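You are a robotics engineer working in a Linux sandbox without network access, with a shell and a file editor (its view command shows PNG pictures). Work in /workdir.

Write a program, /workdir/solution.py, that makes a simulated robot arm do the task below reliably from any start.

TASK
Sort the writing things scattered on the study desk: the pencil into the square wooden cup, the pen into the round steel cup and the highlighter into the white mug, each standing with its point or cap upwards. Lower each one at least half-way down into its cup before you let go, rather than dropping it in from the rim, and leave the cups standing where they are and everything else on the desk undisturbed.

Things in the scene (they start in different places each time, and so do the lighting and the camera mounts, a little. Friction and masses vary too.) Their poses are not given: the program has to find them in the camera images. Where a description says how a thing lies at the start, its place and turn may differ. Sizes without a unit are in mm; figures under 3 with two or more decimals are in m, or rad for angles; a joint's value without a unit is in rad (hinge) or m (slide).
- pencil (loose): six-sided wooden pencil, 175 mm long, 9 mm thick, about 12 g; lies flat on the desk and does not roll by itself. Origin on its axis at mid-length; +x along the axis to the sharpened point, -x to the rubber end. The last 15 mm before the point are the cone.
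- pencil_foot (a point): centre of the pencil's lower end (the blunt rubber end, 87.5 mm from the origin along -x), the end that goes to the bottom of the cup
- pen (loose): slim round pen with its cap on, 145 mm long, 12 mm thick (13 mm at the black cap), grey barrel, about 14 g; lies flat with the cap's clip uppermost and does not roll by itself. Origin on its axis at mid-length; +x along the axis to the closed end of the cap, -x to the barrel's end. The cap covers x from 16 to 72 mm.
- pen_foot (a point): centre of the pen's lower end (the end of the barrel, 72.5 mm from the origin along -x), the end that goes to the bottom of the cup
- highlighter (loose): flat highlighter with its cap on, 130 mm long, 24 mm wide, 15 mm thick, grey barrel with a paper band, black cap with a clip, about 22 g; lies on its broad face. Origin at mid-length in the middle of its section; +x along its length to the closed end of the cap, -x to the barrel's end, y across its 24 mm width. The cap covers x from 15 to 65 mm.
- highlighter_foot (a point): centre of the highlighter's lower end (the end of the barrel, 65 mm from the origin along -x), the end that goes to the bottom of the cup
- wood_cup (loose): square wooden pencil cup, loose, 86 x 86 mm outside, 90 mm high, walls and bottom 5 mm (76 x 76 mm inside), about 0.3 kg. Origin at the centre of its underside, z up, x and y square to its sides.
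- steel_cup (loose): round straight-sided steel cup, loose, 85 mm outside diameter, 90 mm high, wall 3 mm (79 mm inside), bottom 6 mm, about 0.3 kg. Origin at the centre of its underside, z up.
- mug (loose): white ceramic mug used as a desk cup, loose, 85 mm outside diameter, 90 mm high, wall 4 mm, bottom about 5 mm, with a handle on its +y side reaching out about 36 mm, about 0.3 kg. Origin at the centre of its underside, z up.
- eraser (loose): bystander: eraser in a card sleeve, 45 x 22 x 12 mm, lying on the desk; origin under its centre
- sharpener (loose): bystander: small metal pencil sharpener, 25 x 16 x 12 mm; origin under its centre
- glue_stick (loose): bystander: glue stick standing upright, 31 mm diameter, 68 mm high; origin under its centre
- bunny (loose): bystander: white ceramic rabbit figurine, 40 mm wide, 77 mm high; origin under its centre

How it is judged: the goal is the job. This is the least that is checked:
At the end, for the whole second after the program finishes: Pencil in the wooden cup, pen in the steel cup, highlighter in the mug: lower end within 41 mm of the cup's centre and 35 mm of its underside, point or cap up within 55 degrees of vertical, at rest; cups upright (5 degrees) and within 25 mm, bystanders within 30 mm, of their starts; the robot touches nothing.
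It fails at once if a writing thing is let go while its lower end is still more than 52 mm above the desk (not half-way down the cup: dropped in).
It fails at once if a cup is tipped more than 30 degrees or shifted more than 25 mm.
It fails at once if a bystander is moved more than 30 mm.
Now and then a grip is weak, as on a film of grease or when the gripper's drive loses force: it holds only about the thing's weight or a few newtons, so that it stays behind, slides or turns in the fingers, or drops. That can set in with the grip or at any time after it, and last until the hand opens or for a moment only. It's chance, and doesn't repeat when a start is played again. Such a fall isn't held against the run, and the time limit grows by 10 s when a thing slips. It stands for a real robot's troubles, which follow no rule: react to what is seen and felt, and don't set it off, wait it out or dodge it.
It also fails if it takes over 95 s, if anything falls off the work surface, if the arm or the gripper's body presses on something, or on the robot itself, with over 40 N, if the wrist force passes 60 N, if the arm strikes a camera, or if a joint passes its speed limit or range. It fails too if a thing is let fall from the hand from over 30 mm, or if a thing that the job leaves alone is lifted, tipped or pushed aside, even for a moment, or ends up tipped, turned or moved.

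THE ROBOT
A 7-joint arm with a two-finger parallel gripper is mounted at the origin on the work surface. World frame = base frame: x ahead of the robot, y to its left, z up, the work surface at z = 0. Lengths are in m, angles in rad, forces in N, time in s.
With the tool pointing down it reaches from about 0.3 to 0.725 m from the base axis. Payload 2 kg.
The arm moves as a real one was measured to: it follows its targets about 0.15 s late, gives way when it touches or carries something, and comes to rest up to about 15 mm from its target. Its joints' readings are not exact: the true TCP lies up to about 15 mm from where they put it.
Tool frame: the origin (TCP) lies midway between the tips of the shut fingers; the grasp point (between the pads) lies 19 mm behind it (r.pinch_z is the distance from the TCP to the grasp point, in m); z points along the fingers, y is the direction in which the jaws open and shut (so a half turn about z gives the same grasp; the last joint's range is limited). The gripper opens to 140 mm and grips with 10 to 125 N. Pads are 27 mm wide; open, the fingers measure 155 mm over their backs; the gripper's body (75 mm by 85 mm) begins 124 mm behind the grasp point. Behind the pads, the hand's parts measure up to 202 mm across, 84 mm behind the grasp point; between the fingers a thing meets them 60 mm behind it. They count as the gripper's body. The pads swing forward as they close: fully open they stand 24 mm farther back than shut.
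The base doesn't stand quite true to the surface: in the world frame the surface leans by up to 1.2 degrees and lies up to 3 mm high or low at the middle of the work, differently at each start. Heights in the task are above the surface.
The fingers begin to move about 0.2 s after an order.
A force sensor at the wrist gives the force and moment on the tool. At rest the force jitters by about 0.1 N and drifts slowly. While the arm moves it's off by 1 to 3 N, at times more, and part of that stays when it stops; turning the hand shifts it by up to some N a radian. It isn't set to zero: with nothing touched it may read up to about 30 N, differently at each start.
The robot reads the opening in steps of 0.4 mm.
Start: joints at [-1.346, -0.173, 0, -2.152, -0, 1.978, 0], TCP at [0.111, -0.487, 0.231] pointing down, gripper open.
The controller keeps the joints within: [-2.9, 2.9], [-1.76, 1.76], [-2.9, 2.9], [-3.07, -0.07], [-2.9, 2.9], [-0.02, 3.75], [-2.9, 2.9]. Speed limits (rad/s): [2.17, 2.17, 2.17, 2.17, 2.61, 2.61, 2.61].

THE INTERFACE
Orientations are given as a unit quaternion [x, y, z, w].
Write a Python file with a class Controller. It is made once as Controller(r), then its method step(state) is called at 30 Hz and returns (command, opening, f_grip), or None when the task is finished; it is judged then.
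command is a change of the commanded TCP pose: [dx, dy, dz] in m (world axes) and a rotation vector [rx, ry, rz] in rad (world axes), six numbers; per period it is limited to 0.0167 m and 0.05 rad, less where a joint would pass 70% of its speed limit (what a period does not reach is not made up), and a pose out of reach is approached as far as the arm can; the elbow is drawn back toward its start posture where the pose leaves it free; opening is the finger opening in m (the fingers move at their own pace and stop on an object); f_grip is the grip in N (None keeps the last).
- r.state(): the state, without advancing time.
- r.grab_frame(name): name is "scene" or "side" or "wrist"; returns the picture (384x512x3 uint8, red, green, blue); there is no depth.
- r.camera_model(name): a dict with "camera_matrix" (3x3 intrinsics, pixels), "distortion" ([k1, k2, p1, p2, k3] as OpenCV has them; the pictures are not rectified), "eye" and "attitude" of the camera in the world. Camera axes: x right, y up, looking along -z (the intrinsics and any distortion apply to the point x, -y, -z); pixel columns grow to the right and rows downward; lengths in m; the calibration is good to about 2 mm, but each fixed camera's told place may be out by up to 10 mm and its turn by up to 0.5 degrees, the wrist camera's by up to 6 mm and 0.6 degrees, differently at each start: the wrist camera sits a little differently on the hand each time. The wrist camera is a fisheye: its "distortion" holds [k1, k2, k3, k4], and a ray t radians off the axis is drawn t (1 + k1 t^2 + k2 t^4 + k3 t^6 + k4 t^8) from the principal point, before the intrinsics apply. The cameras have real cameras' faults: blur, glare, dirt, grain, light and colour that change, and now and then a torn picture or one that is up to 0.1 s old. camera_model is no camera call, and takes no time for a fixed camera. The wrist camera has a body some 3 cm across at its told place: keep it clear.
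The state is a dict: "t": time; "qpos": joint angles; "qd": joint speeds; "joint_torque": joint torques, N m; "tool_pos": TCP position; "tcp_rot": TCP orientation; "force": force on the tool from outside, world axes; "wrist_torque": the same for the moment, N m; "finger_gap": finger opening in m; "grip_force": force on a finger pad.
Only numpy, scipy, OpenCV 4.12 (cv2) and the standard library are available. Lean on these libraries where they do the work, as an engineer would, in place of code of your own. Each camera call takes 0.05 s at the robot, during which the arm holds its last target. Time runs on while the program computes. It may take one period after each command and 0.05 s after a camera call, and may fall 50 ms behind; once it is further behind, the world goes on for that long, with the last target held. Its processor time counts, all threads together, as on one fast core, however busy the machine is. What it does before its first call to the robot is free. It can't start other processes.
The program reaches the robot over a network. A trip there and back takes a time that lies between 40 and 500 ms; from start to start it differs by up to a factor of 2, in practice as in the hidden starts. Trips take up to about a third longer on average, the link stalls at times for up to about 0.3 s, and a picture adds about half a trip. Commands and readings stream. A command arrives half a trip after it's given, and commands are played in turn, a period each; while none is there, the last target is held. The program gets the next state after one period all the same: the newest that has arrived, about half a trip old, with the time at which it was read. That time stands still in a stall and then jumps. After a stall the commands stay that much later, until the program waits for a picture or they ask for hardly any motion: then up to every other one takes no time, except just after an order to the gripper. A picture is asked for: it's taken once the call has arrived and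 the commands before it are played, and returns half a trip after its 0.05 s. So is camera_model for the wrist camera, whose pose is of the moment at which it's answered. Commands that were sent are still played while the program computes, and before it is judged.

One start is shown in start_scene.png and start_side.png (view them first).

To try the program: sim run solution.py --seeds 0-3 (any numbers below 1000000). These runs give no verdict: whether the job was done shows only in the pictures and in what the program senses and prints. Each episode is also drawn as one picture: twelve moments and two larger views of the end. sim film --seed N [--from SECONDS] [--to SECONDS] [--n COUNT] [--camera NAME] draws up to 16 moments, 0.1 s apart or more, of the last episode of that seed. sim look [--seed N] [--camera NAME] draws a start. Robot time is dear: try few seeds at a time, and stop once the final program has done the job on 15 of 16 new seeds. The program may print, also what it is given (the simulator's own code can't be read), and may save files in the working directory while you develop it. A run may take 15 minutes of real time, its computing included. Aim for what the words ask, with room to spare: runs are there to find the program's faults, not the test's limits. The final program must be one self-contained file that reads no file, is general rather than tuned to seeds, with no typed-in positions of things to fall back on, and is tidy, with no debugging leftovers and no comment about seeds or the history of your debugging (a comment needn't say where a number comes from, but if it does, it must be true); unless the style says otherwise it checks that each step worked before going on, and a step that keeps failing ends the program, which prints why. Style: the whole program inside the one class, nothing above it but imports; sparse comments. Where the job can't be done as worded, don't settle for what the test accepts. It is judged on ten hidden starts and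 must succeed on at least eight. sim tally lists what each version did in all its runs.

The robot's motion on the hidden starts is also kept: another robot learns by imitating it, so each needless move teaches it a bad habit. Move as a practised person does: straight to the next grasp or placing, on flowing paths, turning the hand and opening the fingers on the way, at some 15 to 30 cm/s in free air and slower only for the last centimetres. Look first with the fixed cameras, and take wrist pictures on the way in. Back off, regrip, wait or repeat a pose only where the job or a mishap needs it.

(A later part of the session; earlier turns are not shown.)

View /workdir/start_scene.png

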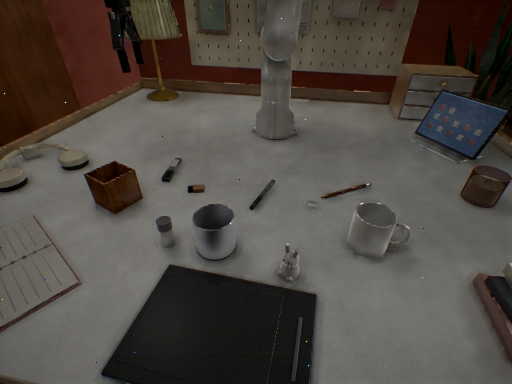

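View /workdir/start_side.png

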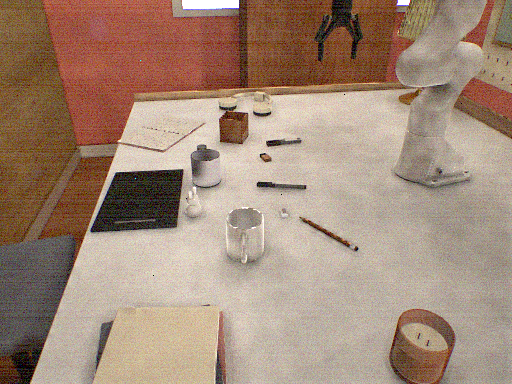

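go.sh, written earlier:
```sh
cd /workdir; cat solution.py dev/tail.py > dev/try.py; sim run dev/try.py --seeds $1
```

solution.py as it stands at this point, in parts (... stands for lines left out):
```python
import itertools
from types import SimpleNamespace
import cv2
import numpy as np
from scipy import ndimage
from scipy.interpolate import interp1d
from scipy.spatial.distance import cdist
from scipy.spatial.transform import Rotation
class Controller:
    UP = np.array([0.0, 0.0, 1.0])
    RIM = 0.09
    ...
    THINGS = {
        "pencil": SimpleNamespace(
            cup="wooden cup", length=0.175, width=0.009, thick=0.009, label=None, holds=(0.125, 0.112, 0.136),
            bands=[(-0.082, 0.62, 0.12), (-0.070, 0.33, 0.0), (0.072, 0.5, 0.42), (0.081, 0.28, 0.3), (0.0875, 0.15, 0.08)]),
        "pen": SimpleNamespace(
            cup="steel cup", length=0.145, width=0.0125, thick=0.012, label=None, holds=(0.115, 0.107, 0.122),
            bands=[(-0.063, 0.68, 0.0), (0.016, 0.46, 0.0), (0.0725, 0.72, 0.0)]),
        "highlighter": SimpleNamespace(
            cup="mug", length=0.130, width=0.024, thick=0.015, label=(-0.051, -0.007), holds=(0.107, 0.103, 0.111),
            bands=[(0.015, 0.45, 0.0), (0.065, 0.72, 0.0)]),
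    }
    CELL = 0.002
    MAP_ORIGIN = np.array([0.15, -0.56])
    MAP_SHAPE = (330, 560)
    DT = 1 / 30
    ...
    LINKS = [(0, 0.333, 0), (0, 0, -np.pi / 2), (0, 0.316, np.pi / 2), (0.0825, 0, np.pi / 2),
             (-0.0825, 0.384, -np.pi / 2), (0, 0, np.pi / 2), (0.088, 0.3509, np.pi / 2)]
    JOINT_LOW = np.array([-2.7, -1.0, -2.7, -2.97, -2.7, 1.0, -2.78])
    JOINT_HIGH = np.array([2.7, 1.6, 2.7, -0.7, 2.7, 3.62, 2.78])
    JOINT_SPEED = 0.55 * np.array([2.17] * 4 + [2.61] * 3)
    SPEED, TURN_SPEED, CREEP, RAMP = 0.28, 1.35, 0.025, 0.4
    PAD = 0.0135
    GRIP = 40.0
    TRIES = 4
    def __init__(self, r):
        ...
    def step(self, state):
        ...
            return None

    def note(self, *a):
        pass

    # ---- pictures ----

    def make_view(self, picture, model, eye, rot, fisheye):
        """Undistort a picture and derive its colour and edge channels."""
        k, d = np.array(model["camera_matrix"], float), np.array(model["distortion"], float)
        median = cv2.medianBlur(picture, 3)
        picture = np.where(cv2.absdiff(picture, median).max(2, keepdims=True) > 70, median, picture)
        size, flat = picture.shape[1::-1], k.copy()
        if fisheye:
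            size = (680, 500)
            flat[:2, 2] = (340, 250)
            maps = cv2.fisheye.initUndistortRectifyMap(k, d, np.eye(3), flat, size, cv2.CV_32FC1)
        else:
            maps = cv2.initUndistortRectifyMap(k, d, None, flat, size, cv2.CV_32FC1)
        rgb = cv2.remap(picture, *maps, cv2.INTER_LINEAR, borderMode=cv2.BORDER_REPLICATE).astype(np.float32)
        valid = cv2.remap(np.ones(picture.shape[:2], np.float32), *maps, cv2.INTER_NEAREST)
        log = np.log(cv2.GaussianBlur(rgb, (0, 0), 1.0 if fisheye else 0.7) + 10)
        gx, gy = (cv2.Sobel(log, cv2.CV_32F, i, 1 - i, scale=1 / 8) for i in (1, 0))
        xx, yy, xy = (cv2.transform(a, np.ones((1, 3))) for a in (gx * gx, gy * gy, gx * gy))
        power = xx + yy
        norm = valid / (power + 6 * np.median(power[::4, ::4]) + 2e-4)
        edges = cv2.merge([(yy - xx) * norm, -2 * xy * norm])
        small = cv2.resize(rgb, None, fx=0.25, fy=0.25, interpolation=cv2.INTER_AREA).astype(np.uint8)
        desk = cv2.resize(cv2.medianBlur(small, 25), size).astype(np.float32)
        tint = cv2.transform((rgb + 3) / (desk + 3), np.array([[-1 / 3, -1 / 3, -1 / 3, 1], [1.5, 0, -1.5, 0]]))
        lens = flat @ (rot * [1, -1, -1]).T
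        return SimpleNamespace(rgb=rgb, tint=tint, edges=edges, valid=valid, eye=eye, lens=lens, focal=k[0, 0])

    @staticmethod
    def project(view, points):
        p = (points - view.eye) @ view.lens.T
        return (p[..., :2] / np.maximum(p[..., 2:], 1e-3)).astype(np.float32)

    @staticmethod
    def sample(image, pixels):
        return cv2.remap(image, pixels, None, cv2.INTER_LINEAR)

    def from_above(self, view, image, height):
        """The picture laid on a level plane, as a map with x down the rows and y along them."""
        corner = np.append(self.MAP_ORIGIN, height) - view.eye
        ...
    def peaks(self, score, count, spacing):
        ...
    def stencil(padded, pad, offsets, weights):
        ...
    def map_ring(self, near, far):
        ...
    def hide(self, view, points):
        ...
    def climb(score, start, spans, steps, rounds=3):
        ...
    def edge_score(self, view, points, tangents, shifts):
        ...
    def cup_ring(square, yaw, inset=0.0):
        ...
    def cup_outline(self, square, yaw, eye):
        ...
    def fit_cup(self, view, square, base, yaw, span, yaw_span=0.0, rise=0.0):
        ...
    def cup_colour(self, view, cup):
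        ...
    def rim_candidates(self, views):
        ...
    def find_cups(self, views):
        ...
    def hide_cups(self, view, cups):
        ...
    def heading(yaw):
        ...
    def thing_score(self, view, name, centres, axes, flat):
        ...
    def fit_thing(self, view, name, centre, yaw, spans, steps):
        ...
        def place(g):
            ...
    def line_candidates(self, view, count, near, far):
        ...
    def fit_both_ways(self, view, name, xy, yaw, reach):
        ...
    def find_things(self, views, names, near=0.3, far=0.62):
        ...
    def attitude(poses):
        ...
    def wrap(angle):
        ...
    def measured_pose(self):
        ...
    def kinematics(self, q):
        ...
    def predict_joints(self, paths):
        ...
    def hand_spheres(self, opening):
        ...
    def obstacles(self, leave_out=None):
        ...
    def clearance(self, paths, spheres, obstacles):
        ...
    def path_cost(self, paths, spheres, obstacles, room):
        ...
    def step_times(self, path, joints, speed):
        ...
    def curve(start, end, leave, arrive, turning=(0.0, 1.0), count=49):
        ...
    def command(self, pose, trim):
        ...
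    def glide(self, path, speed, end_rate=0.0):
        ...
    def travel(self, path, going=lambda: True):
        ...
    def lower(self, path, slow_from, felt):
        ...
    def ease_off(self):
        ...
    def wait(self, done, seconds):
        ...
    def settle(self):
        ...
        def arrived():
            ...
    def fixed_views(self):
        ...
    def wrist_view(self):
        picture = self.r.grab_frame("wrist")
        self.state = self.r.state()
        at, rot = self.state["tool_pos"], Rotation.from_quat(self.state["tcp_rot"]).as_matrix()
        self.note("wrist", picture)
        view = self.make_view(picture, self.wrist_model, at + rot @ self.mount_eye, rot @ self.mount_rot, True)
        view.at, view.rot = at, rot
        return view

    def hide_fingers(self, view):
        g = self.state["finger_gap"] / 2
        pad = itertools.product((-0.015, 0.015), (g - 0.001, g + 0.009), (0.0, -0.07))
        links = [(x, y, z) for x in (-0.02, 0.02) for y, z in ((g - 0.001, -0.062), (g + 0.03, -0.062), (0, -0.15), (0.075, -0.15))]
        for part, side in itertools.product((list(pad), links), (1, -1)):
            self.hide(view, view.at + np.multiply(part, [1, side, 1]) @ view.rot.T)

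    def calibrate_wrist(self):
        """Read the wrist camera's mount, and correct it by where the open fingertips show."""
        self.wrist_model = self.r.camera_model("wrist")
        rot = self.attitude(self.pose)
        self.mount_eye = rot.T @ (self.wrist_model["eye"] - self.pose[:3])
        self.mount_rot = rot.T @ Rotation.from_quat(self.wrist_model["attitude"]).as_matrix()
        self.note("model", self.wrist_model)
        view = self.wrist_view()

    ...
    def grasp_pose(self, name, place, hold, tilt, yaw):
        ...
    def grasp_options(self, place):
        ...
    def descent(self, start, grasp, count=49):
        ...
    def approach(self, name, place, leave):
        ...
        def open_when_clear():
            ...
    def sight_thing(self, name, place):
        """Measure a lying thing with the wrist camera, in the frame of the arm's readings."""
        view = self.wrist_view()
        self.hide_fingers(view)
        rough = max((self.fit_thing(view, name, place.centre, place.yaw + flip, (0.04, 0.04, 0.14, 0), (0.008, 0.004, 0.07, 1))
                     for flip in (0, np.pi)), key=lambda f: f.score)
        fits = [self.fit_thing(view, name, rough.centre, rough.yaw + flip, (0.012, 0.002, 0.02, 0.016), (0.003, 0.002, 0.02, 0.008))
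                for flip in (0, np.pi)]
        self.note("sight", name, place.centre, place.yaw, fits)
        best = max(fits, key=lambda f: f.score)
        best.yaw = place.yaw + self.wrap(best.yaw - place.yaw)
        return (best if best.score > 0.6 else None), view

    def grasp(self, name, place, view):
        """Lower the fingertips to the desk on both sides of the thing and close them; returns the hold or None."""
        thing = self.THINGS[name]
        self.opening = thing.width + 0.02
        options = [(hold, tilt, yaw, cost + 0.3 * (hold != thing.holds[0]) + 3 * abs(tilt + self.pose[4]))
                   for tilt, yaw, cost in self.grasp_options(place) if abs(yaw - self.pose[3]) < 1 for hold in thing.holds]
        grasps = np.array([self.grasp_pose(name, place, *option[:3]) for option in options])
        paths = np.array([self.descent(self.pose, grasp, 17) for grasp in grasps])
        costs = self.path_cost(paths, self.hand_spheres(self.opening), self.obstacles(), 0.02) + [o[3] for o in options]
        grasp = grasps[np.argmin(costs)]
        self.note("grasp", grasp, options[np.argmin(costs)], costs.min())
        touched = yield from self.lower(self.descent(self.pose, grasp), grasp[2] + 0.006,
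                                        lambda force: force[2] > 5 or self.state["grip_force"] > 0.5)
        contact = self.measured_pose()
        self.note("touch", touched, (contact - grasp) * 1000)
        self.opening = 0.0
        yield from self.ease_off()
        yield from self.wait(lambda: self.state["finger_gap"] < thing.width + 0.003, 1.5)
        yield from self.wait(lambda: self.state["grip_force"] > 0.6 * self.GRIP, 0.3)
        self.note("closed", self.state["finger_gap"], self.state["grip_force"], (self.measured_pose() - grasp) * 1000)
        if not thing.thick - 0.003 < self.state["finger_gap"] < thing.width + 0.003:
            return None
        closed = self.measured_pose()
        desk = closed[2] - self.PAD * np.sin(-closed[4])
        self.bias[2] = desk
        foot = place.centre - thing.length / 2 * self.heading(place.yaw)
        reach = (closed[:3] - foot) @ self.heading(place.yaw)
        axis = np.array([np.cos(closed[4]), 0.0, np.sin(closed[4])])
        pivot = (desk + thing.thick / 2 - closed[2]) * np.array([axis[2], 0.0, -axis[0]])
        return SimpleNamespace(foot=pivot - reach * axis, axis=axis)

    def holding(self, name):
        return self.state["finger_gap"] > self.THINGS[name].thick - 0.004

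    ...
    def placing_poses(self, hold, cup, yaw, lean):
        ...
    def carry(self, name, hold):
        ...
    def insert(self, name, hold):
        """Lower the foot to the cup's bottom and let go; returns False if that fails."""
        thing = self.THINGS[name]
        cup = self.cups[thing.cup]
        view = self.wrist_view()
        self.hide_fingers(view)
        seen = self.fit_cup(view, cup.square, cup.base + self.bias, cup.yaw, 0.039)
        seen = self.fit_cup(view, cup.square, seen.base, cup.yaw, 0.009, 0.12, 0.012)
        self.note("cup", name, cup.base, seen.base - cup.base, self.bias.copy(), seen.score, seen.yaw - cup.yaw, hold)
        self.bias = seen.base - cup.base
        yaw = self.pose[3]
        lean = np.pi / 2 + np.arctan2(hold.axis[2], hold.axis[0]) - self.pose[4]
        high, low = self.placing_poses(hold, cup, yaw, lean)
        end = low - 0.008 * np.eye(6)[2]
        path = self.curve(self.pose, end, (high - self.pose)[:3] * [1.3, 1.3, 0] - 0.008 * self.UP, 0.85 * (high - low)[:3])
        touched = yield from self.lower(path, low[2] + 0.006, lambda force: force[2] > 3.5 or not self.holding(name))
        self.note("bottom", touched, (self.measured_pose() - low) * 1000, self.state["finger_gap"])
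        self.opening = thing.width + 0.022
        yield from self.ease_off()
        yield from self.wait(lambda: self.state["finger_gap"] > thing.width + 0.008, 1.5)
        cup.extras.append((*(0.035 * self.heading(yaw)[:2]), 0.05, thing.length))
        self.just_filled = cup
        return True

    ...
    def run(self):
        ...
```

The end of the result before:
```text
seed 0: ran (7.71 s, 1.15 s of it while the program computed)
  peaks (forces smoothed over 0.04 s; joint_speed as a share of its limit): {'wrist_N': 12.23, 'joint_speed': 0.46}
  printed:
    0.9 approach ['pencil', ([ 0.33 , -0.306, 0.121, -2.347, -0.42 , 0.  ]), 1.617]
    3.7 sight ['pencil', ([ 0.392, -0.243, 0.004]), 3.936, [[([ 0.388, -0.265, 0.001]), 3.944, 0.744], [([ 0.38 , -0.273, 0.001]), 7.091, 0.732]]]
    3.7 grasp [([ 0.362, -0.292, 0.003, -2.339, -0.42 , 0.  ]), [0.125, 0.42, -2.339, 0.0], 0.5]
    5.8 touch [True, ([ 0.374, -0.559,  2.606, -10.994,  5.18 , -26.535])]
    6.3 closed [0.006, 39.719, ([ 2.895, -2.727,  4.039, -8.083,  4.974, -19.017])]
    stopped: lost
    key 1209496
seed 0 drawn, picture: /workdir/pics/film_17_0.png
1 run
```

```bash
cd /workdir; cat > dev/show.py <<'E'
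import sys,pickle,glob,os,cv2,numpy as np
from types import SimpleNamespace
fs=[f'dev/data/r_{k}.pkl' for k in sys.argv[1:]]
a=[]
for f in fs:
    log,notes=pickle.load(open(f,'rb'))
    w=[n for n in notes if n[0]=='wrist'][1:]
    for n in w:
        im=n[1][0][:,:,::-1].copy(); im=np.clip(im*(200/np.percentile(im,95)),0,255).astype('u1'); cv2.putText(im,'%s %.1f'%(f[11:15],n[2]['t']),(5,15),0,.5,(0,0,255)); a.append(im)
    fx=[n for n in notes if n[0]=='fixed']
    if len(fx)>1: a+= [s[0][:,:,::-1] for s in fx[-1][1][0]]
while len(a)%4: a.append(a[0]*0)
cv2.imwrite('m.png',np.vstack([np.hstack(a[i:i+4]) for i in range(0,len(a),4)]))
E
python3 dev/show.py 1209496; sim film --seed 0 --from 5 --to 7.5 --n 8 --camera wrist
python3 - <<'E'
import pickle,numpy as np
np.set_printoptions(precision=1,suppress=True,linewidth=200)
log,notes=pickle.load(open('/workdir/dev/data/r_1209496.pkl','rb'))
for st,p,tr,o in log[55::2]: print(round(st['t'],2),p[:3]*1000,(st['tool_pos']-p[:3])*1000,tr*1000,st['force'],round(st['grip_force'],1),round(st['finger_gap']*1000,1))
E
```

View /workdir/m.png

```text
picture: /workdir/pics/part_0_0.png
4.03 [ 331.4 -305.1  118.1] [-7.   2.2  0.2] [ 1.5 -0.5  0. ] [  4.7   8.  -13.8] 0.0 44.9
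4.09 [ 333.  -304.4  114.5] [-8.6  1.5  3.8] [ 2.6 -0.8  0. ] [  4.7   8.2 -13.9] 0.0 44.9
4.17 [ 335.4 -303.4  109.4] [-11.1   0.5   9. ] [ 3.6 -1.1  0. ] [  4.5   7.9 -13.8] 0.0 44.9
4.23 [ 338.5 -302.1  102.6] [-14.1  -0.9  15.7] [ 4.6 -1.5  0. ] [  4.6   7.7 -13.8] 0.0 44.9
4.3 [ 342.3 -300.5   94.3] [-17.   -2.6  24.2] [ 5.5 -1.8  0. ] [  4.5   7.7 -13.6] 0.0 44.9
4.37 [ 346.3 -298.7   84.6] [-19.2  -4.1  33.6] [ 6.2 -2.1  0. ] [  3.8   7.9 -13.5] 0.0 31.3
4.43 [ 350.  -297.2   74.7] [-19.9  -5.   41.6] [ 6.6 -2.5  0. ] [  3.9   7.9 -12.7] 0.0 29.1
4.49 [ 353.1 -295.8   64.6] [-20.   -5.2  48. ] [ 6.8 -2.9  0. ] [  4.5   8.5 -13.1] 0.0 29.1
4.57 [ 355.7 -294.7   54.4] [-18.   -4.4  50.7] [ 6.8 -3.4  0. ] [  5.2   8.2 -13.3] 0.0 29.1
4.63 [ 357.7 -293.9   44.3] [-15.7  -3.4  51.8] [ 6.7 -3.9  0. ] [  5.6   8.4 -13.3] 0.0 29.1
4.68 [ 359.1 -293.3   35.5] [-13.8  -2.7  53. ] [ 6.6 -4.4  0. ] [  4.4   6.1 -12.8] 0.0 29.1
4.77 [ 359.9 -292.9   28.9] [-10.   -1.2  46.5] [ 6.6 -4.9  0. ] [  4.    6.6 -13.4] 0.0 29.1
4.82 [ 360.4 -292.7   23.9] [-8.1 -0.9 43.6] [ 6.6 -5.3  0. ] [  5.3   7.7 -14.1] 0.0 29.1
4.89 [ 360.8 -292.6   20.1] [-5.6 -0.5 35.7] [ 6.6 -5.6  0. ] [  5.4   7.6 -13.2] 0.0 29.1
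4.96 [ 361.  -292.5   17. ] [-4.  -0.3 28.6] [ 6.7 -5.8  0. ] [  5.3   7.9 -13.4] 0.0 29.1
5.03 [ 361.2 -292.4   14.4] [-3.1 -0.2 20.8] [ 6.8 -5.9  0. ] [  5.5   7.6 -14.8] 0.0 29.1
5.09 [ 361.4 -292.3   12. ] [-2.9 -0.2 16.3] [ 7. -6.  0.] [  4.5   8.1 -15.4] 0.0 29.1
5.16 [ 361.4 -292.3   10.4] [-2.9 -0.4 12. ] [ 7.3 -6.   0. ] [  3.7   7.2 -15.7] 0.0 29.1
5.22 [ 361.5 -292.2    8.7] [-2.8 -0.7  9.7] [ 7.6 -5.9  0. ] [  5.4   7.4 -14.2] 0.0 29.1
5.3 [ 361.6 -292.2    7. ] [-2.5 -0.9  8.5] [ 7.9 -5.9  0. ] [  5.2   7.8 -14.4] 0.0 29.1
5.37 [ 361.7 -292.2    5.4] [-2.1 -1.1  8.6] [ 8.1 -5.7  0. ] [  4.9   7.9 -13.6] 0.0 29.1
5.42 [ 361.8 -292.1    3.7] [-1.7 -1.1  9.2] [ 8.3 -5.6  0. ] [  4.6   7.9 -13.8] 0.0 29.1
5.49 [ 361.8 -292.1    2. ] [-1.2 -1.1  9.6] [ 8.5 -5.5  0. ] [  4.9   7.6 -13.1] 0.0 29.1
5.56 [ 361.9 -292.1    0.4] [-0.7 -0.9  9.9] [ 8.5 -5.4  0. ] [  5.    7.9 -13.1] 0.0 29.1
5.62 [ 361.9 -292.1   -1.3] [-0.4 -0.7 10.1] [ 8.5 -5.3  0. ] [  4.5   8.2 -13.5] 0.0 29.1
5.66 [ 362.  -292.1   -3. ] [-0.2 -0.6 11. ] [ 8.5 -5.2  0. ] [  5.2   8.1 -13.6] 0.0 29.1
5.73 [ 362.  -292.    -4.6] [ 0.  -0.3 10.7] [ 8.5 -5.2  0. ] [  5.4   7.6 -12.8] 0.0 29.1
5.82 [ 362.  -292.     4.1] [ 0.4 -0.6  1. ] [ 8.5 -5.2  0. ] [ 0.4 10.8 -5.4] 3.7 29.1
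5.89 [ 362.  -292.     4.1] [ 0.5 -0.6  1.1] [ 8.5 -5.2  0. ] [-0.2 10.1 -4.7] 4.6 29.1
5.96 [ 362.  -292.     4.1] [ 0.5 -0.6  1. ] [ 8.5 -5.2  0. ] [-0.6 10.2 -4.4] 4.8 29.1
6.03 [ 362.  -292.     4.1] [ 0.5 -0.6  0.9] [ 8.5 -5.2  0. ] [-0.7 10.3 -2.6] 5.6 29.1
6.1 [ 362.  -292.     4.1] [ 0.5 -0.7  1.1] [ 8.5 -5.2  0. ] [ 0.2 10.8 -6.5] 3.3 29.1
6.15 [ 362.  -292.     4.1] [ 0.6 -0.7  1.1] [ 8.5 -5.2  0. ] [ 1.8 10.1 -7.1] 3.9 28.0
6.23 [ 362.  -292.     4.1] [ 2.6 -2.8  2.3] [ 8.5 -5.2  0. ] [  4.7   7.1 -12.9] 2.5 8.8
```

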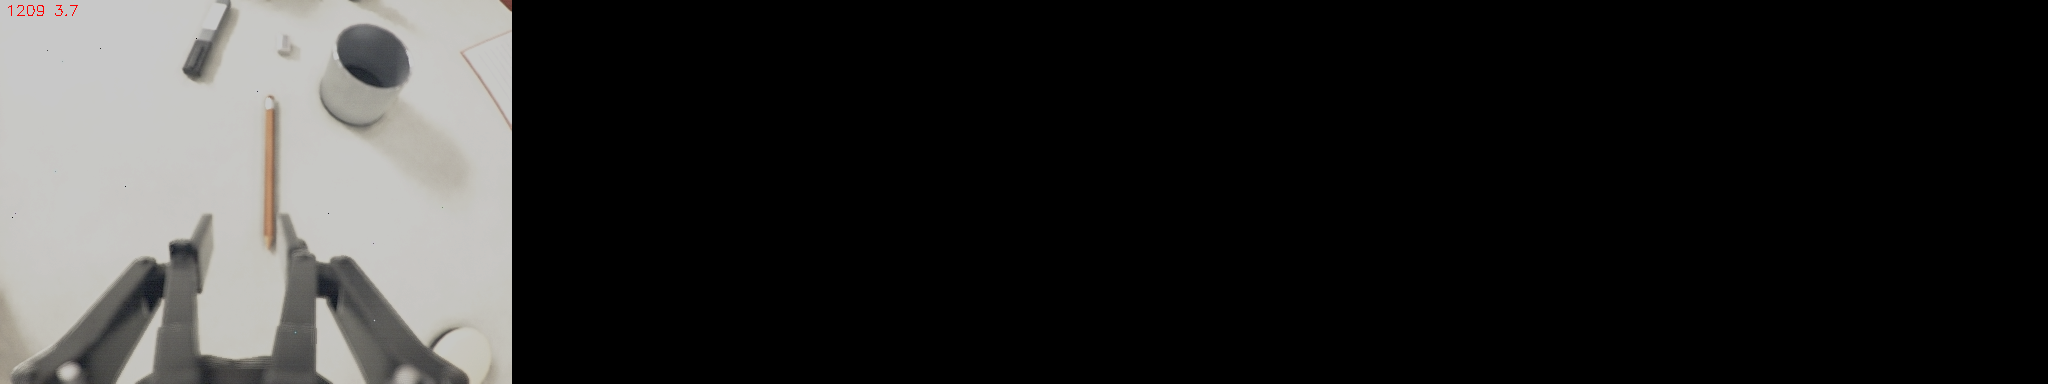

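View /workdir/pics/part_0_0.png

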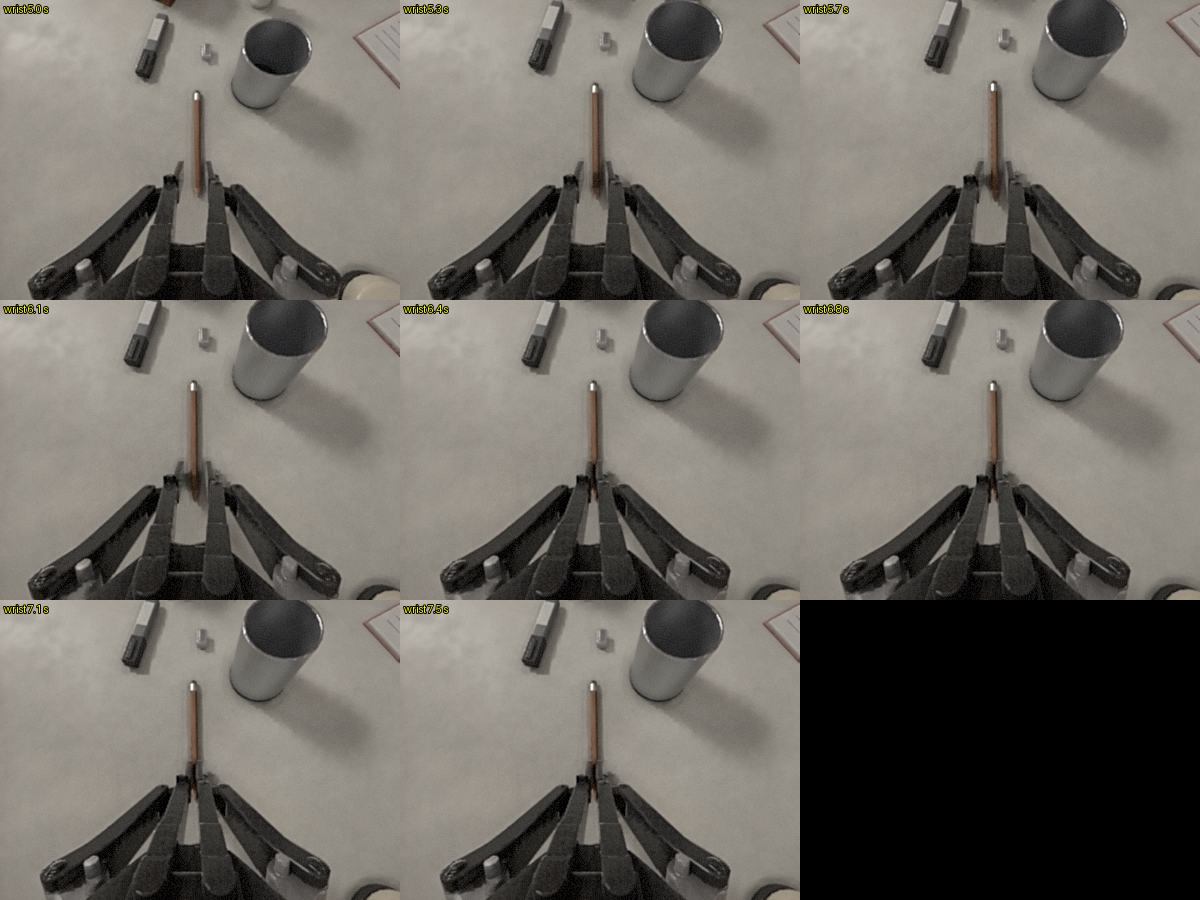

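```bash
cd /workdir; python3 - <<'E'
s=open('solution.py').read()
a=s.index("        small = cv2.resize(rgb"); b=s.index("    @staticmethod\n    def project")
s=s[:a]+'''        view = SimpleNamespace(rgb=rgb, edges=edges, valid=valid, eye=eye, focal=k[0, 0],
                               lens=flat @ (rot * [1, -1, -1]).T)
        for part in hidden:
            self.hide(view, part)
        small = cv2.resize(rgb, None, fx=0.25, fy=0.25, interpolation=cv2.INTER_AREA).astype(np.uint8)
        unseen = cv2.erode(valid, np.ones((9, 9)))[2::4, 2::4] == 0
        small[unseen] = 255 * (np.indices(unseen.shape).sum(0) % 2)[unseen, None]  # cancels out in the median
        desk = cv2.resize(cv2.medianBlur(small, 25), size).astype(np.float32)
        view.tint = cv2.transform((rgb + 3) / (desk + 3), np.array([[-1 / 3, -1 / 3, -1 / 3, 1], [1.5, 0, -1.5, 0]]))
        return view

'''+s[b:]
s=s.replace("eye, rot, fisheye):","eye, rot, fisheye, hidden=()):")
a=s.index("        view = self.make_view(picture, self.wrist_model"); b=s.index("    def calibrate_wrist")
s=s[:a]+'''        g = self.state["finger_gap"] / 2
        pad = list(itertools.product((-0.015, 0.015), (g - 0.001, g + 0.009), (0.0, -0.07)))
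        links = [(x, y, z) for x in (-0.02, 0.02) for y, z in ((g, -0.062), (g + 0.03, -0.062), (0, -0.15), (0.075, -0.15))]
        hidden = [at + np.multiply(part, [1, side, 1]) @ rot.T for part in (pad, links) for side in (1, -1)]
        view = self.make_view(picture, self.wrist_model, at + rot @ self.mount_eye, rot @ self.mount_rot, True, hidden)
        view.at, view.rot = at, rot
        return view

'''+s[b:]
s=s.replace("        self.hide_fingers(view)\n","")
s=s.replace("thing.thick - 0.003 <","thing.thick - 0.006 <").replace(".thick - 0.004",".thick - 0.006")
open('solution.py','w').write(s)
E
bash dev/go.sh 0-1
```

```text
seed 0: ran (37.33 s, 1.32 s of it while the program computed)
  peaks (forces smoothed over 0.04 s; joint_speed as a share of its limit): {'wrist_N': 21.43, 'joint_speed': 0.69}
  printed:
    0.8 approach ['pencil', ([ 0.33 , -0.306, 0.121, -2.347, -0.42 , 0.  ]), 1.617]
    3.5 sight ['pencil', ([ 0.392, -0.243, 0.004]), 3.936, [[([ 0.386, -0.267, 0.007]), 3.944, 0.749], [([ 0.38 , -0.273, 0.001]), 7.094, 0.732]]]
    3.5 grasp [([ 0.36 , -0.294, 0.009, -2.339, -0.42 , 0.  ]), [0.125, 0.42, -2.339, 0.0], 0.476]
    5.9 touch [True, ([ 0.623,  0.11 , -3.007, -11.089,  5.271, -27.08 ])]
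    6.3 closed [0.006, 39.529, ([ 2.981, -2.536, -2.057, -8.693,  4.13 , -19.054])]
    6.3 carry [([ 0.572, -0.019, 0.243, -1.329, 0.915, 0.  ]), 2.826]
    8.7 cup ['pencil', ([0.57 , 0.038, 0.  ]), ([ 0.029, -0.019, 0.004]), ([-0.006, -0.024, 0.001]), 0.539, 0.06, [([-0.114, -0.  , 0.051]), ([ 0.915, 0.  , -0.404])]]
    10.3 bottom [True, ([ 6.049, -2.908, 15.276, 34.521, 12.433, -46.612]), 0.006]
    10.7 approach ['highlighter', ([ 0.392, -0.129, 0.124, -2.719, -0.42 , 0.  ]), 2.496]
    13.2 sight ['highlighter', ([ 0.476, -0.091, 0.011]), 3.564, [[([ 0.464, -0.079, 0.004]), 3.592, 0.707], [([ 0.465, -0.083, 0.01 ]), 6.703, 0.174]]]
    13.2 grasp [([ 0.427, -0.097, 0.002, -2.691, -0.42 , 0.  ]), [0.107, 0.42, -2.691, 0.0], 1.114]
    15.0 touch [True, ([ 3.809, -9.464,  5.802, -8.647,  8.478, -11.572])]
    15.5 closed [0.023, 39.395, ([ 6.462, -10.45 ,  6.981, -9.473, -3.888,  1.476])]
    15.5 carry [([0.667, 0.259, 0.227, 0.141, 0.907, 0.  ]), 7.046]
    19.5 cup ['highlighter', ([0.617, 0.262, 0.  ]), ([ 0.025, -0.003, -0.  ]), ([ 0.018, -0.007, 0.004]), 0.302, 0.0, [([-0.097, 0.  , 0.042]), ([ 0.911, 0.  , -0.411])]]
    20.6 bottom [True, ([ 3.609,  6.314, 17.771, 20.137, -22.758, -19.885]), 0.023]
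    21.0 approach ['pen', ([ 0.392, 0.387, 0.12 , 1.388, -0.42 , 0.  ]), 3.365]
    25.7 sight ['pen', ([0.375, 0.296, 0.006]), 1.388, [[([0.393, 0.297, 0.019]), 1.344, 0.933], [([0.393, 0.297, 0.019]), 4.491, 0.846]]]
    25.7 grasp [([ 0.403, 0.339, 0.018, 1.344, -0.42 , 0.  ]), [0.115, 0.42, 1.344, 0.0], 0.469]
    28.0 touch [True, ([ 0.368, -0.543, -3.698, -8.715, -4.052, 9.806])]
    28.7 closed [0.008, 40.999, ([ 4.155, 3.972, -2.724, -8.864, 0.345, 5.335])]
    28.7 carry [([ 0.607, -0.232, 0.247, 0.354, 0.911, 0.  ]), 3.353]
    32.1 cup ['pen', ([ 0.533, -0.242, 0.  ]), ([ 0.01 , -0.015, -0.005]), ([ 0.043, -0.001, 0.01 ]), 0.311, 0.0, [([-0.11 , 0.  , 0.048]), ([ 0.913, 0.  , -0.407])]]
    33.8 bottom [True, ([ 2.507,  3.952,  8.386, -21.924, -18.937, 14.925]), 0.008]
    key 1209496
seed 1: ran (19.87 s, 1.39 s of it while the program computed)
  peaks (forces smoothed over 0.04 s; joint_speed as a share of its limit): {'wrist_N': 9.66, 'joint_speed': 0.61}
  printed:
    0.7 approach ['pen', ([ 0.402, -0.312, 0.116, -0.463, -0.04 , 0.  ]), 6.235]
    3.7 sight ['pen', ([ 0.364, -0.293, 0.006]), 5.82, [[([ 0.363, -0.317, 0.019]), 5.862, 0.777], [([ 0.363, -0.317, 0.019]), 9.006, 0.693]]]
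    3.7 grasp [([ 0.395, -0.331, 0.014, -0.421, -0.04 , 0.  ]), [0.107, 0.04, -0.421, 1.82], 2.529]
    5.5 touch [True, ([ 1.075, -0.777,  0.745, -20.318, -16.221, 15.172])]
    6.0 closed [0.008, 39.92, ([ 0.04 , -1.422, -3.073, -18.027, -14.916, 11.437])]
    6.0 carry [([0.621, 0.051, 0.234, 1.112, 1.276, 0.  ]), 7.388]
    9.4 cup ['pen', ([0.606, 0.043, 0.  ]), ([-0.007, -0.017, 0.002]), ([-0.  , -0.024, 0.01 ]), 0.379, 0.0, [([-0.108, 0.  , 0.001]), ([ 0.998, 0.  , -0.055])]]
    12.0 bottom [False, ([ 5.526, -1.25 , -0.171, -69.411, 24.583, 65.918]), 0.008]
    12.4 approach ['highlighter', ([ 0.54 , 0.078, 0.122, 0.206, -0.42 , 0.  ]), 2.814]
    15.8 sight ['highlighter', ([0.45 , 0.059, 0.009]), 0.206, [[([0.475, 0.055, 0.012]), 0.177, 0.827], [([0.474, 0.057, 0.032]), 3.299, 0.239]]]
    15.8 grasp [([ 0.516, 0.062, 0.005, 0.177, -0.04 , 0.  ]), [0.107, 0.04, 0.177, 2.66], 4.161]
    17.7 touch [True, ([-2.887, 0.452, 11.304, -7.303, -9.638, -4.798])]
    18.4 closed [0.0, 1.476, ([ 4.948, 0.916, 13.014, -6.425, -1.527, -9.398])]
    stopped: lost
    key 1063380
seed 0 drawn, picture: /workdir/pics/film_19_0.png
seed 1 drawn, picture: /workdir/pics/film_19_1.png
2 run
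```

```bash
cd /workdir; python3 dev/show.py 1209496 1063380
```

View /workdir/m.png

View /workdir/pics/film_19_0.png

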